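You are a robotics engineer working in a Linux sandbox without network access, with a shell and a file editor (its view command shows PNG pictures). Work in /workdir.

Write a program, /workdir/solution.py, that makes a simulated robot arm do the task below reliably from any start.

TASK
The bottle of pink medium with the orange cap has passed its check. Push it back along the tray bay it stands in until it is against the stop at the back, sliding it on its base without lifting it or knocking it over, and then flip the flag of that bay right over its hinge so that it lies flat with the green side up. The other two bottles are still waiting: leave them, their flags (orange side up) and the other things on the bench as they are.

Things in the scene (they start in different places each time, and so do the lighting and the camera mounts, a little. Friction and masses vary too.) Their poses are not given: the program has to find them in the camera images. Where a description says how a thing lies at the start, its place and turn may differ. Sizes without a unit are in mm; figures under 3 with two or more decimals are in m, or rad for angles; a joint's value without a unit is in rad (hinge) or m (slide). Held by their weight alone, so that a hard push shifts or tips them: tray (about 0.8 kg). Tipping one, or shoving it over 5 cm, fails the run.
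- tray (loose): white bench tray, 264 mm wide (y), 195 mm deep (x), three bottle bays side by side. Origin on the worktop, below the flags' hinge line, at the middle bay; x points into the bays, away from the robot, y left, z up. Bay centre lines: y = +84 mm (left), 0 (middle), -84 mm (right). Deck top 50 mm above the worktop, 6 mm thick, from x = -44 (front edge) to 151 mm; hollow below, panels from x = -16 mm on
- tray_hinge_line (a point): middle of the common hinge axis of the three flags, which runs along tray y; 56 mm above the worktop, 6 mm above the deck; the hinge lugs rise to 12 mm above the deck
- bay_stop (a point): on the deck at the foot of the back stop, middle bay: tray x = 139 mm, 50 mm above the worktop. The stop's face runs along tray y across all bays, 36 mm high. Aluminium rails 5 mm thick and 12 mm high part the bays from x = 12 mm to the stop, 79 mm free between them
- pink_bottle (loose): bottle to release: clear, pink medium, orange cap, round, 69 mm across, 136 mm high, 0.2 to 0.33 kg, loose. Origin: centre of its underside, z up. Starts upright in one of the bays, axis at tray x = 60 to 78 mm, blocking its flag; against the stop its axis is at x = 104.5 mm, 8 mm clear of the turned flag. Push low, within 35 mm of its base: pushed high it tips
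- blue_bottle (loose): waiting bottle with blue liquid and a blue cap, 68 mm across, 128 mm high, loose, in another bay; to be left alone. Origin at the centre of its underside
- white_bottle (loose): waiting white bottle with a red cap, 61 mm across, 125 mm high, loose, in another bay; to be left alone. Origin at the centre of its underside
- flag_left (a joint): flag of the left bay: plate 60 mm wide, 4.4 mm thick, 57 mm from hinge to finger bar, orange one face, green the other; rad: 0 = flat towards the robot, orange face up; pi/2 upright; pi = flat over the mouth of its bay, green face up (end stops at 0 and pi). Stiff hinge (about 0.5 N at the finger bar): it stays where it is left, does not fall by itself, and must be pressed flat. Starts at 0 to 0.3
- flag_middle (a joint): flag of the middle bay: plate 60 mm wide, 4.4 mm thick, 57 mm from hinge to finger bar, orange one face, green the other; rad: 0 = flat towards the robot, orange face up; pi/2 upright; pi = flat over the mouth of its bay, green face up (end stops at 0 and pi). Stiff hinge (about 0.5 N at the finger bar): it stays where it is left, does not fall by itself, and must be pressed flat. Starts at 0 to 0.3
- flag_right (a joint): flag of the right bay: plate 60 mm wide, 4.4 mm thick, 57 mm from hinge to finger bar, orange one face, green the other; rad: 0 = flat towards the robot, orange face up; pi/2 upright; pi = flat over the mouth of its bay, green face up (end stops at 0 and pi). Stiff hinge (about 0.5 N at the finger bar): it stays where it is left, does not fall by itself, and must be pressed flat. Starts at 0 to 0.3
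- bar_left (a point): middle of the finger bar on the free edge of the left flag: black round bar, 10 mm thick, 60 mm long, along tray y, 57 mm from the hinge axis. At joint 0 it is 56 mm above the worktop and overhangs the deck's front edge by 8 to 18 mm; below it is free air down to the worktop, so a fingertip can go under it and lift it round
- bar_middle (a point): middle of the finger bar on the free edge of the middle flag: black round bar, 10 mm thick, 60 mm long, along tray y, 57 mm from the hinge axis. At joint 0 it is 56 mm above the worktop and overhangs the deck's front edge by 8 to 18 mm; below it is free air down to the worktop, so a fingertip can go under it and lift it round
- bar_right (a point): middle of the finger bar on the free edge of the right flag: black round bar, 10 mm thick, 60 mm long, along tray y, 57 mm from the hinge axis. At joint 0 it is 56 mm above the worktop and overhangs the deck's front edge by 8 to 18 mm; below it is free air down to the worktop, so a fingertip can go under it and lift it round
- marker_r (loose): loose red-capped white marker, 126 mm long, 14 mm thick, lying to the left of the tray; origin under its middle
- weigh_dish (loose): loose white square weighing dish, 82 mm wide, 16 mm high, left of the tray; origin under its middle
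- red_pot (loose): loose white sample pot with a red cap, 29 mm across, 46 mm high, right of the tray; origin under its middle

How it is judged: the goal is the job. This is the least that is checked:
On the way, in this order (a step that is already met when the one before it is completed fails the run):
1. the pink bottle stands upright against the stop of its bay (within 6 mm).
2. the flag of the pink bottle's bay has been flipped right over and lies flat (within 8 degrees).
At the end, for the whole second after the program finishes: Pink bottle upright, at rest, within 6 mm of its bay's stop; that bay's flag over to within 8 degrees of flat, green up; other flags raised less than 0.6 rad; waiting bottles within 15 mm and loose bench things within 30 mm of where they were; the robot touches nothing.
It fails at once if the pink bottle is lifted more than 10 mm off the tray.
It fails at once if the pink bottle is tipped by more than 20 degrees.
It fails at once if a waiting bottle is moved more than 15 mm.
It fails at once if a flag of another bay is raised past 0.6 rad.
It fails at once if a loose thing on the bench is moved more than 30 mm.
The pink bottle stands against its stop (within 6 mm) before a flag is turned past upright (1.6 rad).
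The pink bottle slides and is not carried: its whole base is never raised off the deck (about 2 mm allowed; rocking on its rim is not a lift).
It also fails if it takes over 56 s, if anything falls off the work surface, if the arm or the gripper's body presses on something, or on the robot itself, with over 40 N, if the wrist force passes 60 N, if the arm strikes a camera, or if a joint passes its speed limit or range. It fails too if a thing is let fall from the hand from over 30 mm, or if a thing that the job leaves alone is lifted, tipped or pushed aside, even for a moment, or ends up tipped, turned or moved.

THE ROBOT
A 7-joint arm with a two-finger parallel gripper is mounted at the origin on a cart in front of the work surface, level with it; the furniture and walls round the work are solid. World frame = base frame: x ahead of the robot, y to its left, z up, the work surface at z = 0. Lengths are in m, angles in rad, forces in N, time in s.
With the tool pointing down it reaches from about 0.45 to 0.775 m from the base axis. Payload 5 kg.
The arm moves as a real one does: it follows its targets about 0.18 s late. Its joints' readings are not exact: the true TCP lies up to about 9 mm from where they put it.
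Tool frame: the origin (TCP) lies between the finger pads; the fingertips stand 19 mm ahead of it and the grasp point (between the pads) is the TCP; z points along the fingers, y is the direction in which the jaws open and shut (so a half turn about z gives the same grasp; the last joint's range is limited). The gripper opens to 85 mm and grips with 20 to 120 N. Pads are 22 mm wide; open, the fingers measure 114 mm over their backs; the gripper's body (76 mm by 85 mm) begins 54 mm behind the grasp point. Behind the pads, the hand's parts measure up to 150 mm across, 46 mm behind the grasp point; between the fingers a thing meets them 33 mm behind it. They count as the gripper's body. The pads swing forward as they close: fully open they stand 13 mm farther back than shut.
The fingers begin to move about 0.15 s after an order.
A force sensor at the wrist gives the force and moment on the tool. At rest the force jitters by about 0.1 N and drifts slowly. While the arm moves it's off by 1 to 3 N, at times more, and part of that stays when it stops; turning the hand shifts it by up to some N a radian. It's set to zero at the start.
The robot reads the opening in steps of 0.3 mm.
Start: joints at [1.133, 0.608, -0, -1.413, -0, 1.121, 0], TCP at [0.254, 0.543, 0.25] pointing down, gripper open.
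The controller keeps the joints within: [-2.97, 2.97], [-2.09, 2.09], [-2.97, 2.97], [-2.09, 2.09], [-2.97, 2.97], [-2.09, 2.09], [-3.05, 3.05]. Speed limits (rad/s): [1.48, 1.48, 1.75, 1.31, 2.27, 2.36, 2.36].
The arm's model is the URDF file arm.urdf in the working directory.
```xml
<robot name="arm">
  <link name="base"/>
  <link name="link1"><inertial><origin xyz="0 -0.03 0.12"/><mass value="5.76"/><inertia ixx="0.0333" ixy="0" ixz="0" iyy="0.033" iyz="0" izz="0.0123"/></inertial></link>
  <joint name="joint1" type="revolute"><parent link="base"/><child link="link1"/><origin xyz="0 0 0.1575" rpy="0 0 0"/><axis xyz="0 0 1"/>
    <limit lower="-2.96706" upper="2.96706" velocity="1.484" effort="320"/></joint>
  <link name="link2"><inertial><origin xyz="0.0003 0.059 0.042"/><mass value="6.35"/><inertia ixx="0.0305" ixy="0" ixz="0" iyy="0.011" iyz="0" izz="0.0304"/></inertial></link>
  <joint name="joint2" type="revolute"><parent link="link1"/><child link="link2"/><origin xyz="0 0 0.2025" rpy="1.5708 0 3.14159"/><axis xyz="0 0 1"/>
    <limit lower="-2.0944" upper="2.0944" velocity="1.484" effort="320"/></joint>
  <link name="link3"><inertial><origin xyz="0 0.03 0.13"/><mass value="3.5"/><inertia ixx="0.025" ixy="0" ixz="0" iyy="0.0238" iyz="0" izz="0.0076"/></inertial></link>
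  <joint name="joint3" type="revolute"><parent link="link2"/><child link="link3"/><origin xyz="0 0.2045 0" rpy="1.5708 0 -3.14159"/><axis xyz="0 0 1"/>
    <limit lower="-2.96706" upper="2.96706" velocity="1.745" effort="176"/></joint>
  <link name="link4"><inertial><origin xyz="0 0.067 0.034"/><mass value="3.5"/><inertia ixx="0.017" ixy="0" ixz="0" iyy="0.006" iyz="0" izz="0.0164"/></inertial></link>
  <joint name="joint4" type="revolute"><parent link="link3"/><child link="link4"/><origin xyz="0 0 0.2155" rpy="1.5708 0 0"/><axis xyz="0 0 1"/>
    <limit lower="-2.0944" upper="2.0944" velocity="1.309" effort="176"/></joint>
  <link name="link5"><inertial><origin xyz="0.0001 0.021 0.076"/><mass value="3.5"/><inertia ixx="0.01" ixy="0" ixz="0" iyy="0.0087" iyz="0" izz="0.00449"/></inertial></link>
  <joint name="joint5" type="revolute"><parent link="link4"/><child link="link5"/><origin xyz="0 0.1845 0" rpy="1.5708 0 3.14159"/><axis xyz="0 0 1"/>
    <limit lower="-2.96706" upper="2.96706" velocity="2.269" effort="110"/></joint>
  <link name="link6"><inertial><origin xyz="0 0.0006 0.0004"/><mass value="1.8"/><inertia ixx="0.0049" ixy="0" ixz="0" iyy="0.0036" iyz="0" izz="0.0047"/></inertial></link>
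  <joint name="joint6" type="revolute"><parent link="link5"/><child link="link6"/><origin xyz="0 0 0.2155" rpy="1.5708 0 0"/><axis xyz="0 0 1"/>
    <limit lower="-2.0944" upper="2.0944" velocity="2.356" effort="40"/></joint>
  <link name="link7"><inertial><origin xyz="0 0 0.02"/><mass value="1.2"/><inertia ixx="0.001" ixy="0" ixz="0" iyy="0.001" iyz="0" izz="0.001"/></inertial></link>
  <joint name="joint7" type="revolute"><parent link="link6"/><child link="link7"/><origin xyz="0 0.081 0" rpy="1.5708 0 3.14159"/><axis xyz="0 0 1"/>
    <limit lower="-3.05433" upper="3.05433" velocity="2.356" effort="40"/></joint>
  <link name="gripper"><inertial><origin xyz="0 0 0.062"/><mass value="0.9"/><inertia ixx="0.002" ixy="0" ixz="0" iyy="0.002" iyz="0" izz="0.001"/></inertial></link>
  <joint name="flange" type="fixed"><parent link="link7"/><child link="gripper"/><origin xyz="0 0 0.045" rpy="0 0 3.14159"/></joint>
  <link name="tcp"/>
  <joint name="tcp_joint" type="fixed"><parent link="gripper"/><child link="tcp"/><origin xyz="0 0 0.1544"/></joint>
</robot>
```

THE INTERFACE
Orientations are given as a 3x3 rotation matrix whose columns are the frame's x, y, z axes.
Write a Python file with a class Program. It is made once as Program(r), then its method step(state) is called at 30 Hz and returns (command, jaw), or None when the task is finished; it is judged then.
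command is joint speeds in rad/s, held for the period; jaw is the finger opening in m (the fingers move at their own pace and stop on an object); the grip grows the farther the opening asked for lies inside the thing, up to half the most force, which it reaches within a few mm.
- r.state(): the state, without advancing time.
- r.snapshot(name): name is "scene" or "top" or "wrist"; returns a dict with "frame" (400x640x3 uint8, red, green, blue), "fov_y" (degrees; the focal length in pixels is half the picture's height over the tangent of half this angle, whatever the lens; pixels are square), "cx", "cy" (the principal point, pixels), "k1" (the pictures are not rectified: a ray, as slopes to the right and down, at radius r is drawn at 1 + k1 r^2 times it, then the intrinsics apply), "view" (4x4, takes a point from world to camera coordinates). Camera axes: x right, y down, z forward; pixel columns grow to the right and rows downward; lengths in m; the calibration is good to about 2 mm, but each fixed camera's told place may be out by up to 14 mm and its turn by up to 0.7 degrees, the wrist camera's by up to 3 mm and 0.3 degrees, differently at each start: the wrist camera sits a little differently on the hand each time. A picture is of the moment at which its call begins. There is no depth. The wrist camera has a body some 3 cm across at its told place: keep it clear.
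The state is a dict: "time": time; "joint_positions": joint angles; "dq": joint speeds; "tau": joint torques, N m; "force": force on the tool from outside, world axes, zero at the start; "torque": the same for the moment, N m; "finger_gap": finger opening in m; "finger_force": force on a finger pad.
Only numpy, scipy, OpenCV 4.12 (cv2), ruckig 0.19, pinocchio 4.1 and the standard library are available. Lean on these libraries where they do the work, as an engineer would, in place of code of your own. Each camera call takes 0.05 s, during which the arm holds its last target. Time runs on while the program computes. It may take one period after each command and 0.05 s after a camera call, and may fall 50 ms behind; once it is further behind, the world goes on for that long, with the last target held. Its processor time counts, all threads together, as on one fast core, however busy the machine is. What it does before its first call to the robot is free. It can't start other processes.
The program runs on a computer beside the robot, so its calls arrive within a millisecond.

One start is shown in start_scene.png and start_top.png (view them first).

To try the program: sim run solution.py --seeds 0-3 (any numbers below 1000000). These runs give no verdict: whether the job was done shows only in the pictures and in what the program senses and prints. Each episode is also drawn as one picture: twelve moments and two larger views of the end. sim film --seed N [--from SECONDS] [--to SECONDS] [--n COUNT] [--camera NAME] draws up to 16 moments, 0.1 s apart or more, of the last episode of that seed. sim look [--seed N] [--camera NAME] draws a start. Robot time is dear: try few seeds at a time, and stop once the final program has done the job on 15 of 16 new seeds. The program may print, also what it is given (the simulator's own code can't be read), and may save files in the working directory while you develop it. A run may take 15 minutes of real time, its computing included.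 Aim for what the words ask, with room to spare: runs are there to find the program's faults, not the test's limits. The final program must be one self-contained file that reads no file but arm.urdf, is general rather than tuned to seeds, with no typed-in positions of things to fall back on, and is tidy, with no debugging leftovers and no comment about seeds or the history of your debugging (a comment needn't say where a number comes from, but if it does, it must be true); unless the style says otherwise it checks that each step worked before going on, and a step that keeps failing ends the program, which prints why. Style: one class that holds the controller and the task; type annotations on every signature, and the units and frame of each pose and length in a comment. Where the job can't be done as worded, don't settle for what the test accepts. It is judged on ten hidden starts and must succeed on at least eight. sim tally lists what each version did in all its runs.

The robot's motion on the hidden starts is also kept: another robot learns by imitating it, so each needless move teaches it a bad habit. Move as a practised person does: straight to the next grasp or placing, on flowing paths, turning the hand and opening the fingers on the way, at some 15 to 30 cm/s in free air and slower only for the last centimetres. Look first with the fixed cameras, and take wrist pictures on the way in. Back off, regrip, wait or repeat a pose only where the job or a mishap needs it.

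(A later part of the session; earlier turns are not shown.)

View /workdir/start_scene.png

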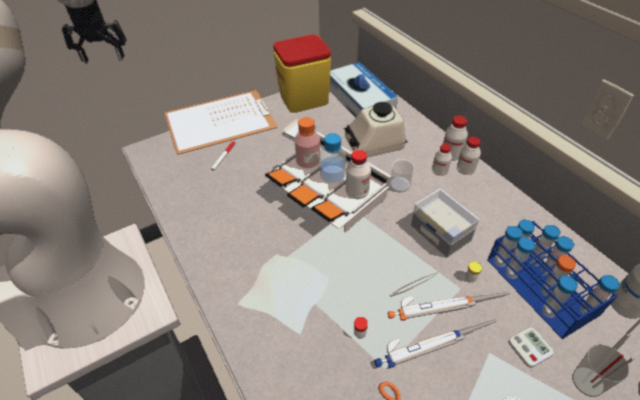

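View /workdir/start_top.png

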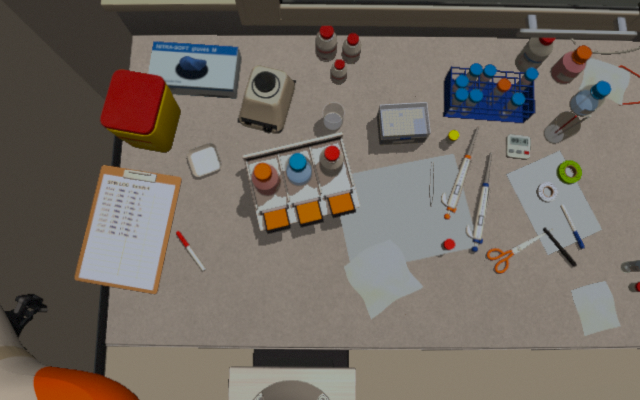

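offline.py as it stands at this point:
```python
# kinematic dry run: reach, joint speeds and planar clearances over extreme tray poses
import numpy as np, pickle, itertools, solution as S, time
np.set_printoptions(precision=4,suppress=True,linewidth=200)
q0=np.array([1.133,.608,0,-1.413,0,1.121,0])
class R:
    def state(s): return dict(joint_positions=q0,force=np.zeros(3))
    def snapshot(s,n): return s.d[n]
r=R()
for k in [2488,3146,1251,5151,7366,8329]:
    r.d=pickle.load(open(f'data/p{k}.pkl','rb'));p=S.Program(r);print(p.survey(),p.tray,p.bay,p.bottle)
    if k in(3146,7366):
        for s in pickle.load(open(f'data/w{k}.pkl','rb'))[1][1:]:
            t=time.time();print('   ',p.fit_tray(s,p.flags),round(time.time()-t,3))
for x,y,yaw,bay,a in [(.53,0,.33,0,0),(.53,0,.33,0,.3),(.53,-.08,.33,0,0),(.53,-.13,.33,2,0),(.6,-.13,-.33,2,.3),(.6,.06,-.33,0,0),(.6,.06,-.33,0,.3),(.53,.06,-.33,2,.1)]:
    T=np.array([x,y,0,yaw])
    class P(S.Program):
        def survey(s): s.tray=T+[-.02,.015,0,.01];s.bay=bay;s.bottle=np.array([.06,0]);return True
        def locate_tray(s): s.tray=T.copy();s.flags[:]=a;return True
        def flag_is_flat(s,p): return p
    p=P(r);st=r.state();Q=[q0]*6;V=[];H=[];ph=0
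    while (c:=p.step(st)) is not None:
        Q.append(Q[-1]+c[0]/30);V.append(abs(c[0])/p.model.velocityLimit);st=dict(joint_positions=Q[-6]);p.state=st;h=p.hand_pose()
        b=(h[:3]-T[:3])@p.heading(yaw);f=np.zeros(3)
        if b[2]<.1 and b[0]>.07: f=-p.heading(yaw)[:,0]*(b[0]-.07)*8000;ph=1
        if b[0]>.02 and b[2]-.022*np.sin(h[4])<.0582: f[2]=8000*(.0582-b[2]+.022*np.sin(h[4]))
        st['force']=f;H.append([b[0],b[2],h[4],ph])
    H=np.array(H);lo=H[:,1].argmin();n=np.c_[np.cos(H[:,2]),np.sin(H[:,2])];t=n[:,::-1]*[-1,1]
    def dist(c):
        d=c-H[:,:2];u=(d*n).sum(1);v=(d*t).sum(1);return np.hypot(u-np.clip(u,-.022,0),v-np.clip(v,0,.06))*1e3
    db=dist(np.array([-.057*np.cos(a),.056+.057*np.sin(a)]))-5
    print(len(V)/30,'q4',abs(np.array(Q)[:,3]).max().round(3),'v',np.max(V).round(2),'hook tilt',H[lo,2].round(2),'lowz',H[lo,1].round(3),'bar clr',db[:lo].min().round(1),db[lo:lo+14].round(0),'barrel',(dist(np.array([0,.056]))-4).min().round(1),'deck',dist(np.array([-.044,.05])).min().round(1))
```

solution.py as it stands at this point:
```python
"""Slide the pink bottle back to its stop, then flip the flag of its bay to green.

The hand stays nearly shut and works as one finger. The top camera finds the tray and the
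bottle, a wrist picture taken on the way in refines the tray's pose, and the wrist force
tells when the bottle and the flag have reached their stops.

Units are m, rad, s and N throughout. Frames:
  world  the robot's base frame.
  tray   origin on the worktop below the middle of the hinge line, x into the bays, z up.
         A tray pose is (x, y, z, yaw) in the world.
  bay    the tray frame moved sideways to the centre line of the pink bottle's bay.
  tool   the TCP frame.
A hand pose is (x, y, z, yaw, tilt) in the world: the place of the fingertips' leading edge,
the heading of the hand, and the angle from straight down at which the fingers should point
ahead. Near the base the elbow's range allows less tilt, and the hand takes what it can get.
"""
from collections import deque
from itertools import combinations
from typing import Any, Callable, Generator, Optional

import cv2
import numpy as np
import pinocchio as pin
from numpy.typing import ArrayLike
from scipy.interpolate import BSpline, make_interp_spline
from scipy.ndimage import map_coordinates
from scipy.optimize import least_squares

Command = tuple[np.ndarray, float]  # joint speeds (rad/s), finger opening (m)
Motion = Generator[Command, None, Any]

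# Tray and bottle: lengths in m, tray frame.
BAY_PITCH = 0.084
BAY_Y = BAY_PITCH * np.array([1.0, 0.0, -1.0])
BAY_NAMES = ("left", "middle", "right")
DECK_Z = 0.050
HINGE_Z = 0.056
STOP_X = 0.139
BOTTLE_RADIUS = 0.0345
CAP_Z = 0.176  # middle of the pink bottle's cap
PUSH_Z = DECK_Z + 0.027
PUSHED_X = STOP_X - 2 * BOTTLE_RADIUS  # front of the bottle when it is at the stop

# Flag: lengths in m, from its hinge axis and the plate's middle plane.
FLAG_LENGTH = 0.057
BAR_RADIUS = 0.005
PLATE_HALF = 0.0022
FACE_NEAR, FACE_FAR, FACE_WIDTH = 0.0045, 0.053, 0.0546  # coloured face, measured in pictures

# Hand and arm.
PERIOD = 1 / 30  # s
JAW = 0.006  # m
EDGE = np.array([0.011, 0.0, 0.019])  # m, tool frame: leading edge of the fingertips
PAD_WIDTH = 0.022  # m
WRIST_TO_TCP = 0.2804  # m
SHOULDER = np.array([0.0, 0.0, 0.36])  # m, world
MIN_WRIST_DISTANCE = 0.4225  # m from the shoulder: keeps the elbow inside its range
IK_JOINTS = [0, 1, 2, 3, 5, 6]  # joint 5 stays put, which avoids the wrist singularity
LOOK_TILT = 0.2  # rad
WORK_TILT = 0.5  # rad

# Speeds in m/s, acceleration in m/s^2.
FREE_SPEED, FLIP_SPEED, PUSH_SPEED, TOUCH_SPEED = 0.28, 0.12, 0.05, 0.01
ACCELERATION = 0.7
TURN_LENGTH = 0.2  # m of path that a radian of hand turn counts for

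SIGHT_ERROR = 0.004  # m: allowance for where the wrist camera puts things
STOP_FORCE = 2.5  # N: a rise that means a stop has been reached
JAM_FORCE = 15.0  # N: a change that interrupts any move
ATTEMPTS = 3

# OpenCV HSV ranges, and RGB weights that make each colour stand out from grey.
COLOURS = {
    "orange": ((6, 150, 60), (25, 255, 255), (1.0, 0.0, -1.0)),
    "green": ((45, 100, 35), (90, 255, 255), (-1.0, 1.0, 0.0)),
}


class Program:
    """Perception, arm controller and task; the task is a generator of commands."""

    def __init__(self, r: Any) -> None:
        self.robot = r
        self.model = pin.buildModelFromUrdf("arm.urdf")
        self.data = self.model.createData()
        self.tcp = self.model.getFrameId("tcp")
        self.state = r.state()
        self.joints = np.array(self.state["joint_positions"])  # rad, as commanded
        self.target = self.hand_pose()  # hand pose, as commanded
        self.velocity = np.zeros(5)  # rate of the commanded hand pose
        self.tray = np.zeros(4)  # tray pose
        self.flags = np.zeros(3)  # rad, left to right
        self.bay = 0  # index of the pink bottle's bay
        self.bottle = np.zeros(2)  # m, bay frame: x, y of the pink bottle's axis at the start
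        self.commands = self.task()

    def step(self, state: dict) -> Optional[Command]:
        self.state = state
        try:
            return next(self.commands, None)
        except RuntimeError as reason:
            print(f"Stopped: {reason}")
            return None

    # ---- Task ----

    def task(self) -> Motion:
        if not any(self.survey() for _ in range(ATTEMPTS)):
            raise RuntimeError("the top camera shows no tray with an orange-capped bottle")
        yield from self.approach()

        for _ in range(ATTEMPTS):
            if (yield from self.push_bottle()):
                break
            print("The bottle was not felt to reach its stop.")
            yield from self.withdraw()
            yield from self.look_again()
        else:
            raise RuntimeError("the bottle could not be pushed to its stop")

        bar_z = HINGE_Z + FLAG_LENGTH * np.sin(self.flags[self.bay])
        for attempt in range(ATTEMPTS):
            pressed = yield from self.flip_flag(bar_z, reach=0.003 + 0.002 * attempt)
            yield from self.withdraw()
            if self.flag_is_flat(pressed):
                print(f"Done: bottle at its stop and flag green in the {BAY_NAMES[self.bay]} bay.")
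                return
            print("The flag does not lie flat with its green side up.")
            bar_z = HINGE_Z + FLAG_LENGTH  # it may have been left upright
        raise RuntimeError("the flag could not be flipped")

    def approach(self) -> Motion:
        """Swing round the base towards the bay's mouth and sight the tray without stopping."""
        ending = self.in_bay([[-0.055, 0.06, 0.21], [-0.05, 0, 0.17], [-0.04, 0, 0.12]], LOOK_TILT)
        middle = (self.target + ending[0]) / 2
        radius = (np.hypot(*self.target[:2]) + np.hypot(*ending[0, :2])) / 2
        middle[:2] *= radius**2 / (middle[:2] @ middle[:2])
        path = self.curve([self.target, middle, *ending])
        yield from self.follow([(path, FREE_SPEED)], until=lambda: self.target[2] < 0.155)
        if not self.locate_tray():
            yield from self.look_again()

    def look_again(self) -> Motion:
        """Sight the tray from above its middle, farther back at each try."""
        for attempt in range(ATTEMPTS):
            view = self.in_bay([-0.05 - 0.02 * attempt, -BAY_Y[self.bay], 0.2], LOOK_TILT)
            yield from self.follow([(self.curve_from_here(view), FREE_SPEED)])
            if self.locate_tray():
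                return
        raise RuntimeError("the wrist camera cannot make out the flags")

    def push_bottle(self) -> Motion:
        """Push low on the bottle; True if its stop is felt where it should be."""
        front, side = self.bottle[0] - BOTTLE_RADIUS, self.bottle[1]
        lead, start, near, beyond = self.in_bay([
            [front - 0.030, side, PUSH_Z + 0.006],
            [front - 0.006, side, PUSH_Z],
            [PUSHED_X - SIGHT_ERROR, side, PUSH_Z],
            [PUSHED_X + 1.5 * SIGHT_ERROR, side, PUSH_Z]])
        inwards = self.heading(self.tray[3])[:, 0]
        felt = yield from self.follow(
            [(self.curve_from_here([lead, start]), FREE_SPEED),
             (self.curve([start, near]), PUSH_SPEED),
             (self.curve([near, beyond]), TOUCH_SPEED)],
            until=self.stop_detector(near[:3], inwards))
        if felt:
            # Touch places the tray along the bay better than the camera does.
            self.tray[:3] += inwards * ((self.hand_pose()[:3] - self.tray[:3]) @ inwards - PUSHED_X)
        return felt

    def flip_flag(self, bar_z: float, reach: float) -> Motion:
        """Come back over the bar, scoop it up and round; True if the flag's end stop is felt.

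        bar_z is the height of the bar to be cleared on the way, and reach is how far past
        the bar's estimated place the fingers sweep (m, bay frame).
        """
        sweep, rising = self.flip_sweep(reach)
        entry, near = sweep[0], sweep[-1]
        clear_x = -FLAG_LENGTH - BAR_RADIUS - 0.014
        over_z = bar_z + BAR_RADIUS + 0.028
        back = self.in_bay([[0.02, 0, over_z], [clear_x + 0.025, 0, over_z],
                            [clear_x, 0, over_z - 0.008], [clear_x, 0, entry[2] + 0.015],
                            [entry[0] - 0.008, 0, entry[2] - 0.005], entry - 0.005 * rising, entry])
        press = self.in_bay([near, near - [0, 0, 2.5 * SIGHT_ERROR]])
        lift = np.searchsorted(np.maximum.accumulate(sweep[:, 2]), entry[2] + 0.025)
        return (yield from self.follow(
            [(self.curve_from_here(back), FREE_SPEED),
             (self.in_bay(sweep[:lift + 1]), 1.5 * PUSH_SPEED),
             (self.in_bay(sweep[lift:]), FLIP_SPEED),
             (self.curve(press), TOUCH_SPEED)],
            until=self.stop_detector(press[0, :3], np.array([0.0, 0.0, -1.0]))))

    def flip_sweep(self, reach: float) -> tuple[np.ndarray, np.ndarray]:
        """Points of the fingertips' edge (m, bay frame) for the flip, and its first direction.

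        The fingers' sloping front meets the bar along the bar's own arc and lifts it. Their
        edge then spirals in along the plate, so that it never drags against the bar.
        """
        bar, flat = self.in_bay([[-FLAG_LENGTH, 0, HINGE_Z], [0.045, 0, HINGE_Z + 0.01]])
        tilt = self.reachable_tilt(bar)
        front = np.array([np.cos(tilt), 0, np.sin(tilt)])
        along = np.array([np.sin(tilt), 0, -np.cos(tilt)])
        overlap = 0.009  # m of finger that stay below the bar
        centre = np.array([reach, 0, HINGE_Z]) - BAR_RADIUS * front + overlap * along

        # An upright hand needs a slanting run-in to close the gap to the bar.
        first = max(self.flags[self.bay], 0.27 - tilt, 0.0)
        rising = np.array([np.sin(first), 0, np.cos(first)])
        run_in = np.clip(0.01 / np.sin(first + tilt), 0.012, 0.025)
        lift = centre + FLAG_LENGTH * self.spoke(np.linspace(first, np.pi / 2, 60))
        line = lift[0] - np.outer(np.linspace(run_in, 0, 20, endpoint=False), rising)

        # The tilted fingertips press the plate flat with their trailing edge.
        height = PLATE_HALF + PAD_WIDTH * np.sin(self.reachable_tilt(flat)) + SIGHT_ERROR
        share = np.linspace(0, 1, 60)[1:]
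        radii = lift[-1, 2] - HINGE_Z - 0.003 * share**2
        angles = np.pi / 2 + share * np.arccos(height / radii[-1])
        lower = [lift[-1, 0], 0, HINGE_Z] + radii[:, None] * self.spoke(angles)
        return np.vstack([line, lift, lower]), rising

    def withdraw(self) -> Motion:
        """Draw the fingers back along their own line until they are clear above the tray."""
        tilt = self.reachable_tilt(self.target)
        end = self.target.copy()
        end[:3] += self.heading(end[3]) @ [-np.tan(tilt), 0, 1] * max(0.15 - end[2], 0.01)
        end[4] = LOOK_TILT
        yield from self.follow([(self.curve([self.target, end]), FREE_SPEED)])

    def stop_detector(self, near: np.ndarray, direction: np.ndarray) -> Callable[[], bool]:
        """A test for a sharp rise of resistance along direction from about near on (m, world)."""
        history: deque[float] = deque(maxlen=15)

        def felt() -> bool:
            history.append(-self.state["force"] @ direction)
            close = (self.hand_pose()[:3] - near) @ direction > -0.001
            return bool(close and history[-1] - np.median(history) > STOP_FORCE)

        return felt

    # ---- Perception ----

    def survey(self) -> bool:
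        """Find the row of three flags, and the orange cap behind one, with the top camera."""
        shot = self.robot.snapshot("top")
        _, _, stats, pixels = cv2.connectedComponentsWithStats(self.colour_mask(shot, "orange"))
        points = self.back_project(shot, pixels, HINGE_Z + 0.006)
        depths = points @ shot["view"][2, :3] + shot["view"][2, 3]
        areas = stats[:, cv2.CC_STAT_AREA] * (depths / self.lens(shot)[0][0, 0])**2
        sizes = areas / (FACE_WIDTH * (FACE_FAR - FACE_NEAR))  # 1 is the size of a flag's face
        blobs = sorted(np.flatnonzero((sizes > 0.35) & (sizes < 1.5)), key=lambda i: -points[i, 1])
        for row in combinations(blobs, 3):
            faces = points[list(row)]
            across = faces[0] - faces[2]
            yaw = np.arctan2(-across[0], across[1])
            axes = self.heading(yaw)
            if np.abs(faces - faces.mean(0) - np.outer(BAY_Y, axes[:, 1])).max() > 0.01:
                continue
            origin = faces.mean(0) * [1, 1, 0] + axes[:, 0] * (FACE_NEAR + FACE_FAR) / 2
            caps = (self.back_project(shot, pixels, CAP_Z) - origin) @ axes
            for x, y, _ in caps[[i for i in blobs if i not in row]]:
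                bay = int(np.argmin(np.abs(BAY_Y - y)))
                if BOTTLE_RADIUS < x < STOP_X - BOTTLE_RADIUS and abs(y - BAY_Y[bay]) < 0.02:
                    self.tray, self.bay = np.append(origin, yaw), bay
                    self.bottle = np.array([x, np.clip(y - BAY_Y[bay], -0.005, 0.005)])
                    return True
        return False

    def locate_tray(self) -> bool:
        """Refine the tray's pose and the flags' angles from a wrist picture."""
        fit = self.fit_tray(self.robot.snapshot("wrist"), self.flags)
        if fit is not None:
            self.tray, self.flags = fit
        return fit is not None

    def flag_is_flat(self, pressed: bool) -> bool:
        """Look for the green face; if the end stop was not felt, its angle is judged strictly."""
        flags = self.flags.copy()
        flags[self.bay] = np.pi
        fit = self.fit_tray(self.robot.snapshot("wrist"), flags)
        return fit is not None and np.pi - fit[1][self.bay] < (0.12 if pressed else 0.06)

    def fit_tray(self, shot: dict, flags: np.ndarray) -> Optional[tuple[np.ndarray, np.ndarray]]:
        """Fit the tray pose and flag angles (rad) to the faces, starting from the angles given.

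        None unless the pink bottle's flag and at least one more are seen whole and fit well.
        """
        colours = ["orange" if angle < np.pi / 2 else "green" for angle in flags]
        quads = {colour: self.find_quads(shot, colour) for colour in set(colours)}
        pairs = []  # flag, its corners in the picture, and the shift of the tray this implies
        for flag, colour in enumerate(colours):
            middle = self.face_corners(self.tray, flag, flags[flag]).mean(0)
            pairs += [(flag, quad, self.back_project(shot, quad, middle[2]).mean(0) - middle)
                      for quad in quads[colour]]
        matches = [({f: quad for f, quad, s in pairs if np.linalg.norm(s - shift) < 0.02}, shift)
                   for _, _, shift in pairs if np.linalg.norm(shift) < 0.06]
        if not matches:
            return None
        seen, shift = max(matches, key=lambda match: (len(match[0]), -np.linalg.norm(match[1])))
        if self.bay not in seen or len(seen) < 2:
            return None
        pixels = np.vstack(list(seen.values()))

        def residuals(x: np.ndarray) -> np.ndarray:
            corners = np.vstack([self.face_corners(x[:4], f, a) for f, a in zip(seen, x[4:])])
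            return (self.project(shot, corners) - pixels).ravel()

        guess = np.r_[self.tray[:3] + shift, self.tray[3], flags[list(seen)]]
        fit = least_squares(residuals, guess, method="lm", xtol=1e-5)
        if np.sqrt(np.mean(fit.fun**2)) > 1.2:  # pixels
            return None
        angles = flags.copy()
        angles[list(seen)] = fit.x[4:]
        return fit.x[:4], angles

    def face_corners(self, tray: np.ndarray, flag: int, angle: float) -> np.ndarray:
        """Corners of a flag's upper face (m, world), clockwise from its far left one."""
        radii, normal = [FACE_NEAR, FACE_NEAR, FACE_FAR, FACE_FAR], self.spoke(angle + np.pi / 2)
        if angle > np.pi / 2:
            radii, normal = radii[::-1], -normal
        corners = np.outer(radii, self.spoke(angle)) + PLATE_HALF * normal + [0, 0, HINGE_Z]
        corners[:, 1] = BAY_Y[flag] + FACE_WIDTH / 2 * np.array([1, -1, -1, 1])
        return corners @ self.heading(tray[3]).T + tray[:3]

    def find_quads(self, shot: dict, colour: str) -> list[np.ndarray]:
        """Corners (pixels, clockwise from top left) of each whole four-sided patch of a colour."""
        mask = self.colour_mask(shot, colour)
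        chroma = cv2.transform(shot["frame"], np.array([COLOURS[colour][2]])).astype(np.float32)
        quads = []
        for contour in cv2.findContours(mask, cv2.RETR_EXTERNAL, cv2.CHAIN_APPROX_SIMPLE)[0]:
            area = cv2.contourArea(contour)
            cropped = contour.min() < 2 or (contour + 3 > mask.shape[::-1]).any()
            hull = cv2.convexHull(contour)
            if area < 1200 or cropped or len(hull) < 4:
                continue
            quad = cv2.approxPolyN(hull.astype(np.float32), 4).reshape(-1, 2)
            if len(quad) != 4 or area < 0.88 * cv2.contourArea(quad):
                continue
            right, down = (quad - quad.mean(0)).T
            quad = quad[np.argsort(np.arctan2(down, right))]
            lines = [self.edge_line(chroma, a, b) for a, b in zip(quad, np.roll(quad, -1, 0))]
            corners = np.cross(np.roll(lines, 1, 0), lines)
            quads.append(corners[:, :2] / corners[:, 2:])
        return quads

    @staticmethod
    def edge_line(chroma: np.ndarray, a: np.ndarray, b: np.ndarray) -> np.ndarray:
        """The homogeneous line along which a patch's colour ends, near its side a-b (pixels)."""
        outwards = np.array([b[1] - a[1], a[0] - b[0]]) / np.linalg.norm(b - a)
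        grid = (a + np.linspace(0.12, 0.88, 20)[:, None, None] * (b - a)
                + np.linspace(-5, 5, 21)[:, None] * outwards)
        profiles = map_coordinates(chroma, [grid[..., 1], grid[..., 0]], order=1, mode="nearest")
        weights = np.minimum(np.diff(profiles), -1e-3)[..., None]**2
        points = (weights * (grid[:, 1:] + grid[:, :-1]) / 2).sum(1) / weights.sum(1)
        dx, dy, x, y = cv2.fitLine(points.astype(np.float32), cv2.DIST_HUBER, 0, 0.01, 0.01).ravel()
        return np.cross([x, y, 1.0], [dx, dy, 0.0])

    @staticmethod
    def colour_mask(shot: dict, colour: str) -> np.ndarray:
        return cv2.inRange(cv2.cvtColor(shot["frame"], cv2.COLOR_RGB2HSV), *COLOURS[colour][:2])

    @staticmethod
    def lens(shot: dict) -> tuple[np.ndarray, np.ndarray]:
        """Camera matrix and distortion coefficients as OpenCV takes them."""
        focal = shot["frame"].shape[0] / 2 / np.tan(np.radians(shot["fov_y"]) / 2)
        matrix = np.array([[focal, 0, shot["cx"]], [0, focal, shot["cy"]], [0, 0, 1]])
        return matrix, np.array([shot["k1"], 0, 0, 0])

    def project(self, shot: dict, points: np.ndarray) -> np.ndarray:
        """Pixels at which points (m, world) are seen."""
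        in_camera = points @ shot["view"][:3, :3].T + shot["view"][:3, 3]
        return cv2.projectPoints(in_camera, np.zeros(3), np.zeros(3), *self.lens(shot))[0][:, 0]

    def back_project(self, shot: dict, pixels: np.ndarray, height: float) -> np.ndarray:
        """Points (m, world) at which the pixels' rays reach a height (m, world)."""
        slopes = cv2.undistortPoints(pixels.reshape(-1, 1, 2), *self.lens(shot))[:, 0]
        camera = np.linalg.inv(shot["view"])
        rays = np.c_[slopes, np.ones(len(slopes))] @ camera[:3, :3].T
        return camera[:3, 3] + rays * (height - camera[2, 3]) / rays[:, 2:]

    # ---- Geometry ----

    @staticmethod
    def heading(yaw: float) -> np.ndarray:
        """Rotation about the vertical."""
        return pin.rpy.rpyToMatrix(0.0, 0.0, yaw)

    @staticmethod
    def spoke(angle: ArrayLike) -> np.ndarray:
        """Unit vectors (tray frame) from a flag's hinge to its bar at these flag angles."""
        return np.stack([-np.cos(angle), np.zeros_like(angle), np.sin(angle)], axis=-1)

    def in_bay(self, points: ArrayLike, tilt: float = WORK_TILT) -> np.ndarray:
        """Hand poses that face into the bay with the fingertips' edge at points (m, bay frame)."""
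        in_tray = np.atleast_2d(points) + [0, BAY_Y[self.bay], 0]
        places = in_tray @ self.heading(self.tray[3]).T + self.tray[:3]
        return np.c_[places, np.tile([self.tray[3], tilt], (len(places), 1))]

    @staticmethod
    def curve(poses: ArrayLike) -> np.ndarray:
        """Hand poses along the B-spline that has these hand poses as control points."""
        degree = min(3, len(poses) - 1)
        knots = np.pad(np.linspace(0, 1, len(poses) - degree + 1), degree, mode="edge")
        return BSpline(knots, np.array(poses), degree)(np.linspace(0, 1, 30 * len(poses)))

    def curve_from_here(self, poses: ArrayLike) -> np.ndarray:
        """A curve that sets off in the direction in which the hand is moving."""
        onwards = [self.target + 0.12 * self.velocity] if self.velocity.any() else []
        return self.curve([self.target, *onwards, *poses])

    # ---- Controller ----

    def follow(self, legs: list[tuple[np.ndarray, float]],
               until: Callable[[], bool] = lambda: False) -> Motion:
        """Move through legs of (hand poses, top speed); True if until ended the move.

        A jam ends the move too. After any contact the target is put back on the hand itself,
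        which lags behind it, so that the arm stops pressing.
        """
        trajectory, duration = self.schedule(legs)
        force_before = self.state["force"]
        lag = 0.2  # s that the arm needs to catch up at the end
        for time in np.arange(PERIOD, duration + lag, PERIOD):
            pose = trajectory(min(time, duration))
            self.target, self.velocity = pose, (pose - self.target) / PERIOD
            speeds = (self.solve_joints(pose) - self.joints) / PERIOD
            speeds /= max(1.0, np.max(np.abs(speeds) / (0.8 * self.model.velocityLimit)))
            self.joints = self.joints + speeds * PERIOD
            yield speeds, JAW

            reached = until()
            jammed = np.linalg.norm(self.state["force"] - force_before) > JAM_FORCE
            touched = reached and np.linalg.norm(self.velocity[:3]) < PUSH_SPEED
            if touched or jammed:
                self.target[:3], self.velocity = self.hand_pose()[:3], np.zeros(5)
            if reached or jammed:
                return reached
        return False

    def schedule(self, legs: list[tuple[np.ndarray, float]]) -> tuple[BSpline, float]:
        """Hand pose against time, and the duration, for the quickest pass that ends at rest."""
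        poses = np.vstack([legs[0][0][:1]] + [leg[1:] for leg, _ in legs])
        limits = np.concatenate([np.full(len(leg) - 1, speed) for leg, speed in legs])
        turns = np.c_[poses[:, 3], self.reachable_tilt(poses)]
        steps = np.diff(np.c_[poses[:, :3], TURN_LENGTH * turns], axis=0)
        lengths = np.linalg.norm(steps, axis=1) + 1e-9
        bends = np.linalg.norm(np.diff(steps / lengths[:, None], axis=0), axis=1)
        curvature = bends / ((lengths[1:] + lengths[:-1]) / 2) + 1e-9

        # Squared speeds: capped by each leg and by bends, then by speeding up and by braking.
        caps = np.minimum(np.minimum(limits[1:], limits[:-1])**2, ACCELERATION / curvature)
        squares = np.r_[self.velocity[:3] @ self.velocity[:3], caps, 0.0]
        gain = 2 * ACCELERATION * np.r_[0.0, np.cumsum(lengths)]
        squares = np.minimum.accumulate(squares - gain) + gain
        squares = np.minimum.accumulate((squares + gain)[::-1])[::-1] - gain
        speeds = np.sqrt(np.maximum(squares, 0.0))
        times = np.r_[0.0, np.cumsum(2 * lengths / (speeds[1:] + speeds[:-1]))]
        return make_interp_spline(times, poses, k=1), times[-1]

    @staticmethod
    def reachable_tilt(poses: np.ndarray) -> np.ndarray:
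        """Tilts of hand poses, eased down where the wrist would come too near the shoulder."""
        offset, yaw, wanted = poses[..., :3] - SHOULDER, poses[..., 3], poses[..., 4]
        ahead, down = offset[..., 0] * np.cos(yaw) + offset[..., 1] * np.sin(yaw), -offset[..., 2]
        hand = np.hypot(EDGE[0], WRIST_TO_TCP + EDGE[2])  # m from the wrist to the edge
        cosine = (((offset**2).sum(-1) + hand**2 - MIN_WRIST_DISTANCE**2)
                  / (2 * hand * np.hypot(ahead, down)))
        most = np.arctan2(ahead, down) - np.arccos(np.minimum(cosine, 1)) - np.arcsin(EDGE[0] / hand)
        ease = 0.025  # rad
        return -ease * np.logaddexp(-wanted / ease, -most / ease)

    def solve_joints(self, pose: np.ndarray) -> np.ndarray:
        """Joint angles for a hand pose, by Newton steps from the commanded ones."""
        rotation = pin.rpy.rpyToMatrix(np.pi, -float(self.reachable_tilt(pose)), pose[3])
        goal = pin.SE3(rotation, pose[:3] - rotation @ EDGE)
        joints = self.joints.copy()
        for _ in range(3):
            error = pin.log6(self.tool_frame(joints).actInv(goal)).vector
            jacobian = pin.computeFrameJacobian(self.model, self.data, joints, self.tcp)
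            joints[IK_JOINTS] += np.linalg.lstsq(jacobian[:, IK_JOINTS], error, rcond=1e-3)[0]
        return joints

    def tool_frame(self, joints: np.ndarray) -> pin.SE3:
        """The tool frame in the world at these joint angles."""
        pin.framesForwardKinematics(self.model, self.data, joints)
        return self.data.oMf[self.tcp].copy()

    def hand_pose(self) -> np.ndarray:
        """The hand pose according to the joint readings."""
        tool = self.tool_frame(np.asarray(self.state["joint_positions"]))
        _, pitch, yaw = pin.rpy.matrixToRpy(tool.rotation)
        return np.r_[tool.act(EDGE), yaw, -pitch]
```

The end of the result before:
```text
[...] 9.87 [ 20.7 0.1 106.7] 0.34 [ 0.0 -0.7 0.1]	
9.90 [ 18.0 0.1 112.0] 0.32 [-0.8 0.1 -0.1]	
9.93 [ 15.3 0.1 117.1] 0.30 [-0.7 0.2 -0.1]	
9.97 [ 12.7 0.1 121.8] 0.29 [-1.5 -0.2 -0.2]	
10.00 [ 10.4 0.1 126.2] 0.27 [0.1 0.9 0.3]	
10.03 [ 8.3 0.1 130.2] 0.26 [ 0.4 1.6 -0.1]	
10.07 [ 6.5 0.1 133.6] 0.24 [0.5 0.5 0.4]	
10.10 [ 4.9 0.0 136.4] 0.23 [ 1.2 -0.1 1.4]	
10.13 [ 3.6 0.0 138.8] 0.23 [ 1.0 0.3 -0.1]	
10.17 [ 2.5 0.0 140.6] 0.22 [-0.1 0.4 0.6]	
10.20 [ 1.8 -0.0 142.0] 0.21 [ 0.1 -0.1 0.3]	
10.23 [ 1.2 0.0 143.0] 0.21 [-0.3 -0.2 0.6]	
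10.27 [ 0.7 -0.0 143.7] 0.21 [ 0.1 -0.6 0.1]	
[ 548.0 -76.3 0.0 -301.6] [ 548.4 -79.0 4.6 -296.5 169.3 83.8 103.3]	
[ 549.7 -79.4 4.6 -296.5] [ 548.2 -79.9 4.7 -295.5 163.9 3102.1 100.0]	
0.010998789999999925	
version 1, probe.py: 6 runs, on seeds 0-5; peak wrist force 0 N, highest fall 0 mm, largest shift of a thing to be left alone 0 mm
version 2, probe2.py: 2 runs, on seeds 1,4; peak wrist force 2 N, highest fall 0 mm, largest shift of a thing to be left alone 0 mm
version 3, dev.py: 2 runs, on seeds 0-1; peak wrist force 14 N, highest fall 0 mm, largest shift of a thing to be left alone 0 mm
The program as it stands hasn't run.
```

```bash
cd /workdir; sim film --seed 1 --from 6.1 --to 7.9 --n 9 --camera wrist
```

```text
picture: /workdir/pics/part_0_1.png
```

View /workdir/pics/part_0_1.png

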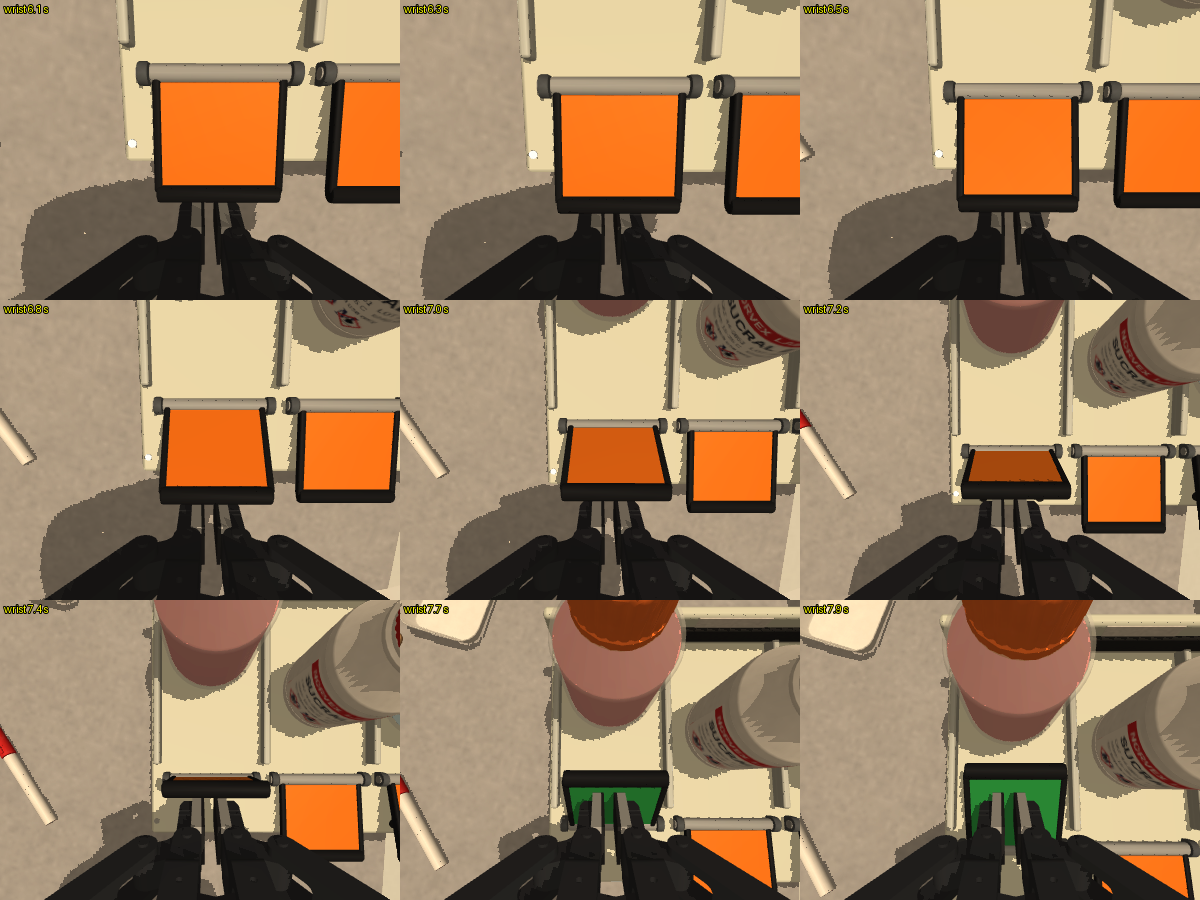

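```bash
cd /workdir; python3 - <<'E'
s=open('solution.py').read()
def rep(a,b):
    global s
    assert s.count(a)==1,a
    s=s.replace(a,b)
rep("reach=0.003 + 0.002 * attempt","reach=0.001 + 0.002 * attempt")
rep("""        first = max(self.flags[self.bay], 0.27 - tilt, 0.0)
""","""        resting = max(self.flags[self.bay], 0.0)
        first = max(resting, 0.22 - tilt)
""")
rep("""        run_in = np.clip(0.01 / np.sin(first + tilt), 0.012, 0.025)
""","""        run_in = np.clip(0.009 / np.sin(first + tilt), 0.012, 0.024)
        run_in += FLAG_LENGTH * (first - resting)
""")
rep("JAM_FORCE = 15.0  # N: a change that interrupts any move","JAM_FORCE = 20.0  # N: resistance that interrupts any move")
rep("0.28, 0.12, 0.05, 0.01","0.28, 0.12, 0.05, 0.009")
rep("0.12 * self.velocity","0.17 * self.velocity")
rep("""        felt = yield from self.follow(
            [(self.curve_from_here([lead, start]), FREE_SPEED),
             (self.curve([start, near]), PUSH_SPEED),
             (self.curve([near, beyond]), TOUCH_SPEED)],
            until=self.stop_detector(near[:3], inwards))
""","""        felt = yield from self.move_to_stop(
            [(self.curve_from_here([lead, start]), FREE_SPEED),
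             (self.curve([start, near]), PUSH_SPEED)], inwards)
""")
rep("lead, start, near, beyond =","lead, start, near =")
rep("""side, PUSH_Z],
            [PUSHED_X + 1.5 * SIGHT_ERROR, side, PUSH_Z]])""","side, PUSH_Z]])")
rep("entry, near = sweep[0], sweep[-1]","entry = sweep[0]")
rep("""        press = self.in_bay([near, near - [0, 0, 2.5 * SIGHT_ERROR]])
""","")
rep("return (yield from self.follow(\n","return (yield from self.move_to_stop(\n")
rep("""FLIP_SPEED),
             (self.curve(press), TOUCH_SPEED)],
            until=self.stop_detector(press[0, :3], np.array([0.0, 0.0, -1.0]))))""","FLIP_SPEED)], np.array([0.0, 0.0, -1.0])))")
i=s.index("    def stop_detector");j=s.index("    # ---- Perception")
s=s[:i]+s[j:]
i=s.index("    def follow");j=s.index("    def schedule")
s=s[:i]+'''    def move_to_stop(self, legs: list[Leg], direction: np.ndarray) -> Motion:
        """Follow the legs, then creep on along direction (world); True if a stop is felt."""
        near = legs[-1][0][-1]
        beyond = near + np.r_[CREEP_LENGTH * direction, 0, 0]
        resistance: deque[float] = deque(maxlen=15)

        def at_stop() -> bool:
            resistance.append(-self.state["force"] @ direction)
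            close = (self.hand_pose() - near)[:3] @ direction > -0.001
            return bool(close and resistance[-1] - np.median(resistance) > STOP_FORCE)

        felt = yield from self.follow([*legs, (self.curve([near, beyond]), TOUCH_SPEED)], at_stop)
        self.ease_off()
        return felt

    def follow(self, legs: list[Leg], until: Callable[[], bool] = lambda: False) -> Motion:
        """Move through the legs, giving up at a jam; True if until ended the move."""
        trajectory, duration = self.schedule(legs)
        for time in np.arange(PERIOD, duration + ARM_LAG, PERIOD):
            pose = trajectory(min(time, duration))
            self.target, self.velocity = pose, (pose - self.target) / PERIOD
            speeds = (self.solve_joints(pose) - self.joints) / PERIOD
            speeds /= max(1.0, np.max(np.abs(speeds) / (0.8 * self.model.velocityLimit)))
            self.joints = self.joints + speeds * PERIOD
            yield speeds, JAW

            if until():
                return True
            travel = self.velocity[:3]
            if -self.state["force"] @ travel > JAM_FORCE * np.linalg.norm(travel):
                print("The hand has met unexpected resistance.")
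                self.ease_off()
                break
        return False

    def ease_off(self) -> None:
        """Stop pressing: bring the target, which runs ahead of the hand, back to the hand."""
        self.target[:3], self.velocity = self.hand_pose()[:3], np.zeros(5)

'''+s[j:]
rep("legs: list[tuple[np.ndarray, float]]) -> tuple[BSpline","legs: list[Leg]) -> tuple[BSpline")
rep("Motion = Gen","Leg = tuple[np.ndarray, float]  # hand poses along a path, top speed (m/s)\nMotion = Gen")
rep("JAW = 0.006","ARM_LAG = 0.2  # s\nJAW = 0.006")
rep("STOP_FORCE = 2.5","CREEP_LENGTH = 0.011  # m over which a stop is felt for\nSTOP_FORCE = 2.5")
open('solution.py','w').write(s)
E
sed -i "s/np.max(V).round(2),/np.max(V).round(2),np.unravel_index(np.argmax(V),np.shape(V)),np.sort(np.max(V,1))[-6].round(2),/" offline.py; python3 offline.py | grep q4
cat > summ.py <<'E'
import pickle,sys,re,numpy as np,cv2,solution as S
np.set_printoptions(precision=1,suppress=True,linewidth=250,floatmode='fixed')
class R:
    def state(s): return dict(joint_positions=np.zeros(7))
P=S.Program(R());ims=[]
for seed,k in re.findall(r'seed (\d+): .*?log (\d+)',open(sys.argv[1]).read(),re.S):
    d=pickle.load(open(f'data/r{k}.pkl','rb'));fits=[f[1] for f in d['fits']];T=[f for f in fits if f is not None][0];A=P.heading(T[3]);L=d['log'];b=d['bay']
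    X=np.array([((l['pose'][:3]-T[:3])@A-[0,S.BAY_Y[b],0])*1e3 for l in L]);F=np.array([l['force']@A for l in L]);th=np.array([l['pose'][4] for l in L])
    i=np.argmax(np.where(X[:,2]<100,X[:,0],0));lo=X[:,2].argmin();j=lo+np.argmin(np.where(X[lo:,0]>20,X[lo:,2],999));E=fits[-1]
    tops=[p for p in d['pics'] if p['name']=='top'];T0=d['fits'][0][0]
    sh=tops[-1];_,_,st,px=cv2.connectedComponentsWithStats(P.colour_mask(sh,'orange'));c=((P.back_project(sh,px,S.CAP_Z)-T0[:3])@P.heading(T0[3])-[0,S.BAY_Y[b],0])*1e3;m=np.argmin(np.hypot(c[:,0]-104,c[:,1])+1e3*(st[:,4]<50))
    w=[p for p in d['pics'] if p['name']=='wrist'];hsv=cv2.cvtColor(w[-1]['frame'],cv2.COLOR_RGB2HSV);g=cv2.erode(P.colour_mask(w[-1],'green'),np.ones((7,7)))>0
    print(f"{seed} bay{b} n{len(fits)} T{T[:3]*1e3} yaw{T[3]:.2f} a0 {T[4+b]:.2f} bot{d['bottle']*1e3} stop {X[i,0]:.1f} F{-F[i,0]:.0f} | hook th{th[lo]:.2f} F{-F[lo:lo+30,0].min():.1f} | press {X[j,2]-58.2-22*np.sin(th[j]):.1f} F{F[j,2]:.0f} |",'none' if E is None else f"off {np.degrees(np.pi-E[4+b]):.1f}deg dT{(E-T)[:4]*1e3}",'cap',c[m,:2],st[m,4],'g',np.percentile(hsv[g],1,axis=0) if g.any() else None)
    ims.append(cv2.putText(cv2.resize(np.hstack([w[-1]['frame'][:,60:600],cv2.resize(d['pics'][-1]['frame'][80:280,240:440],(400,400))]),None,fx=.5,fy=.5,interpolation=cv2.INTER_AREA),seed,(5,190),0,.6,(255,255,0),2))
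while len(ims)%4: ims.append(ims[0]*0)
cv2.imwrite('pics/ends.png',np.vstack([np.hstack(ims[i:i+4]) for i in range(0,len(ims),4)])[...,::-1])
E
cat solution.py logger.txt > dev.py; sim run dev.py --seeds 1-8 > run1.txt; grep -v -e printed -e drawn -e log run1.txt | cut -c1-150; python3 summ.py run1.txt; sim tally | tail -2
```

View /workdir/pics/ends.png

```text
9.633333333333333 q4 2.06 v 0.52 (np.int64(272), np.int64(5)) 0.47 hook tilt 0.04 lowz 0.019 bar clr 8.0 [ 7.  6.  5.  4.  3.  3.  2.  2.  1.  1.  0. -0. -1. -1.] barrel 9.7 deck 15.8
9.5 q4 2.06 v 0.52 (np.int64(268), np.int64(5)) 0.47 hook tilt 0.03 lowz 0.037 bar clr 11.2 [10.  9.  8.  7.  6.  5.  4.  3.  3.  2.  1.  0. -1. -2.] barrel 9.7 deck 16.7
9.933333333333334 q4 2.06 v 0.49 (np.int64(51), np.int64(0)) 0.48 hook tilt 0.03 lowz 0.019 bar clr 8.2 [ 7.  6.  5.  4.  4.  3.  3.  2.  2.  1.  1.  0. -0. -1.] barrel 9.9 deck 16.0
10.433333333333334 q4 1.994 v 0.53 (np.int64(84), np.int64(0)) 0.53 hook tilt 0.5 lowz 0.023 bar clr 12.8 [13. 11. 10.  8.  7.  6.  5.  4.  2.  1.  0. -1. -2. -4.] barrel 6.5 deck 11.3
10.366666666666667 q4 2.06 v 0.62 (np.int64(189), np.int64(3)) 0.56 hook tilt 0.41 lowz 0.046 bar clr 13.4 [12. 11.  9.  8.  6.  4.  3.  1. -0. -2. -4. -5. -5. -5.] barrel 6.5 deck 13.2
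9.333333333333334 q4 1.935 v 0.52 (np.int64(155), np.int64(3)) 0.5 hook tilt 0.5 lowz 0.023 bar clr 12.7 [13. 11. 10.  8.  7.  6.  5.  4.  2.  1.  0. -1. -2. -4.] barrel 6.5 deck 11.3
9.1 q4 1.939 v 0.51 (np.int64(155), np.int64(3)) 0.5 hook tilt 0.5 lowz 0.047 bar clr 14.4 [13. 12. 10.  8.  6.  4.  3.  1. -1. -3. -5. -5. -5. -5.] barrel 6.5 deck 12.3
10.1 q4 2.06 v 0.79 (np.int64(73), np.int64(0)) 0.7 hook tilt 0.03 lowz 0.025 bar clr 7.7 [ 6.  5.  4.  3.  3.  2.  2.  1.  1.  1.  0. -0. -1. -1.] barrel 10.0 deck 16.0
seed 1: ran (11.25 s)
  peaks (forces smoothed over 0.04 s; joint_speed as a share of its limit): {'wrist_N': 10.33, 'joint_speed': 0.52}
    Done: bottle at its stop and flag green in the left bay.
seed 2: ran (15.03 s)
  peaks (forces smoothed over 0.04 s; joint_speed as a share of its limit): {'wrist_N': 9.87, 'joint_speed': 0.53}
    The flag does not lie flat with its green side up.
    Done: bottle at its stop and flag green in the right bay.
seed 3: ran (12.12 s)
  peaks (forces smoothed over 0.04 s; joint_speed as a share of its limit): {'wrist_N': 10.98, 'joint_speed': 0.48}
    Done: bottle at its stop and flag green in the right bay.
seed 4: ran (13.97 s)
  peaks (forces smoothed over 0.04 s; joint_speed as a share of its limit): {'wrist_N': 16.4, 'joint_speed': 0.51}
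    The flag does not lie flat with its green side up.
    Done: bottle at its stop and flag green in the left bay.
seed 5: ran (10.92 s)
  peaks (forces smoothed over 0.04 s; joint_speed as a share of its limit): {'wrist_N': 11.67, 'joint_speed': 0.52}
    Done: bottle at its stop and flag green in the middle bay.
seed 6: ran (11.42 s)
  peaks (forces smoothed over 0.04 s; joint_speed as a share of its limit): {'wrist_N': 9.61, 'joint_speed': 0.53}
    Done: bottle at its stop and flag green in the middle bay.
seed 7: ran (11.78 s)
  peaks (forces smoothed over 0.04 s; joint_speed as a share of its limit): {'wrist_N': 14.48, 'joint_speed': 0.6}
    Done: bottle at its stop and flag green in the right bay.
seed 8: ran (11.52 s)
  peaks (forces smoothed over 0.04 s; joint_speed as a share of its limit): {'wrist_N': 14.99, 'joint_speed': 0.53}
    Done: bottle at its stop and flag green in the middle bay.
8 run
1 bay0 n2 T[553.0 -20.4   4.7] yaw0.26 a0 0.06 bot[64.5 -2.5] stop 70.5 F9 | hook th0.13 F2.4 | press -2.8 F13 | off 0.7deg dT[-0.2 -1.0 -0.7  1.5] cap [103.4  -2.1] 295 g [ 62.0 139.0 161.0]
2 bay2 n3 T[580.3 -67.2   3.5] yaw0.04 a0 0.24 bot[66.7 -2.1] stop 71.5 F10 | hook th0.43 F8.0 | press -1.3 F12 | off 2.2deg dT[-0.3  0.7 -0.8  0.5] cap [  5.2 -12.5] 3938 g [ 65.0 152.0 100.6]
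3 bay2 n2 T[ 549.1 -119.8    5.4] yaw0.04 a0 0.09 bot[68.4  2.0] stop 69.2 F10 | hook th0.40 F2.6 | press -3.7 F13 | off 2.1deg dT[-0.3  0.2 -0.5 -1.8] cap [105.2   3.4] 275 g [ 65.0 151.0  79.0]
4 bay0 n3 T[583.5 -79.7   1.4] yaw-0.26 a0 0.26 bot[67.6 -1.3] stop 69.1 F10 | hook th0.41 F10.1 | press 1.3 F17 | off 1.7deg dT[-0.0 -0.9 -0.4  1.1] cap [101.2  -0.5] 275 g [ 65.0 153.0 147.0]
5 bay1 n2 T[558.9  41.2   3.4] yaw-0.14 a0 0.19 bot[59.0  2.0] stop 67.7 F9 | hook th0.22 F2.2 | press -0.9 F14 | off 3.9deg dT[ 0.2 -0.6 -0.5  0.6] cap [102.5   2.3] 269 g [ 65.0 147.0 135.0]
6 bay1 n2 T[565.8 -18.7   6.4] yaw-0.08 a0 0.24 bot[71.8 -0.7] stop 70.1 F9 | hook th0.23 F2.0 | press -3.9 F12 | off 3.8deg dT[-0.1 -0.6 -0.6  0.8] cap [103.9  -0.2] 250 g [ 66.0 162.0 157.0]
7 bay2 n2 T[507.8  60.5   4.8] yaw-0.17 a0 0.05 bot[62.7 -0.4] stop 69.9 F7 | hook th-0.03 F6.5 | press -2.7 F17 | off 1.6deg dT[-0.2 -0.8 -0.3 -1.3] cap [102.7   1.6] 280 g [ 66.0 155.9  92.0]
8 bay1 n2 T[542.2   8.1   4.8] yaw0.16 a0 0.18 bot[60.5 -0.1] stop 70.2 F7 | hook th0.15 F3.0 | press -3.0 F17 | off 2.8deg dT[-0.3  0.6 -0.3  1.1] cap [103.4   0.0] 279 g [ 64.0 156.0 165.9]
version 4, dev.py: 8 runs, on seeds 1-8; peak wrist force 16 N, highest fall 0 mm, largest shift of a thing to be left alone 0 mm
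The program as it stands hasn't run.
```

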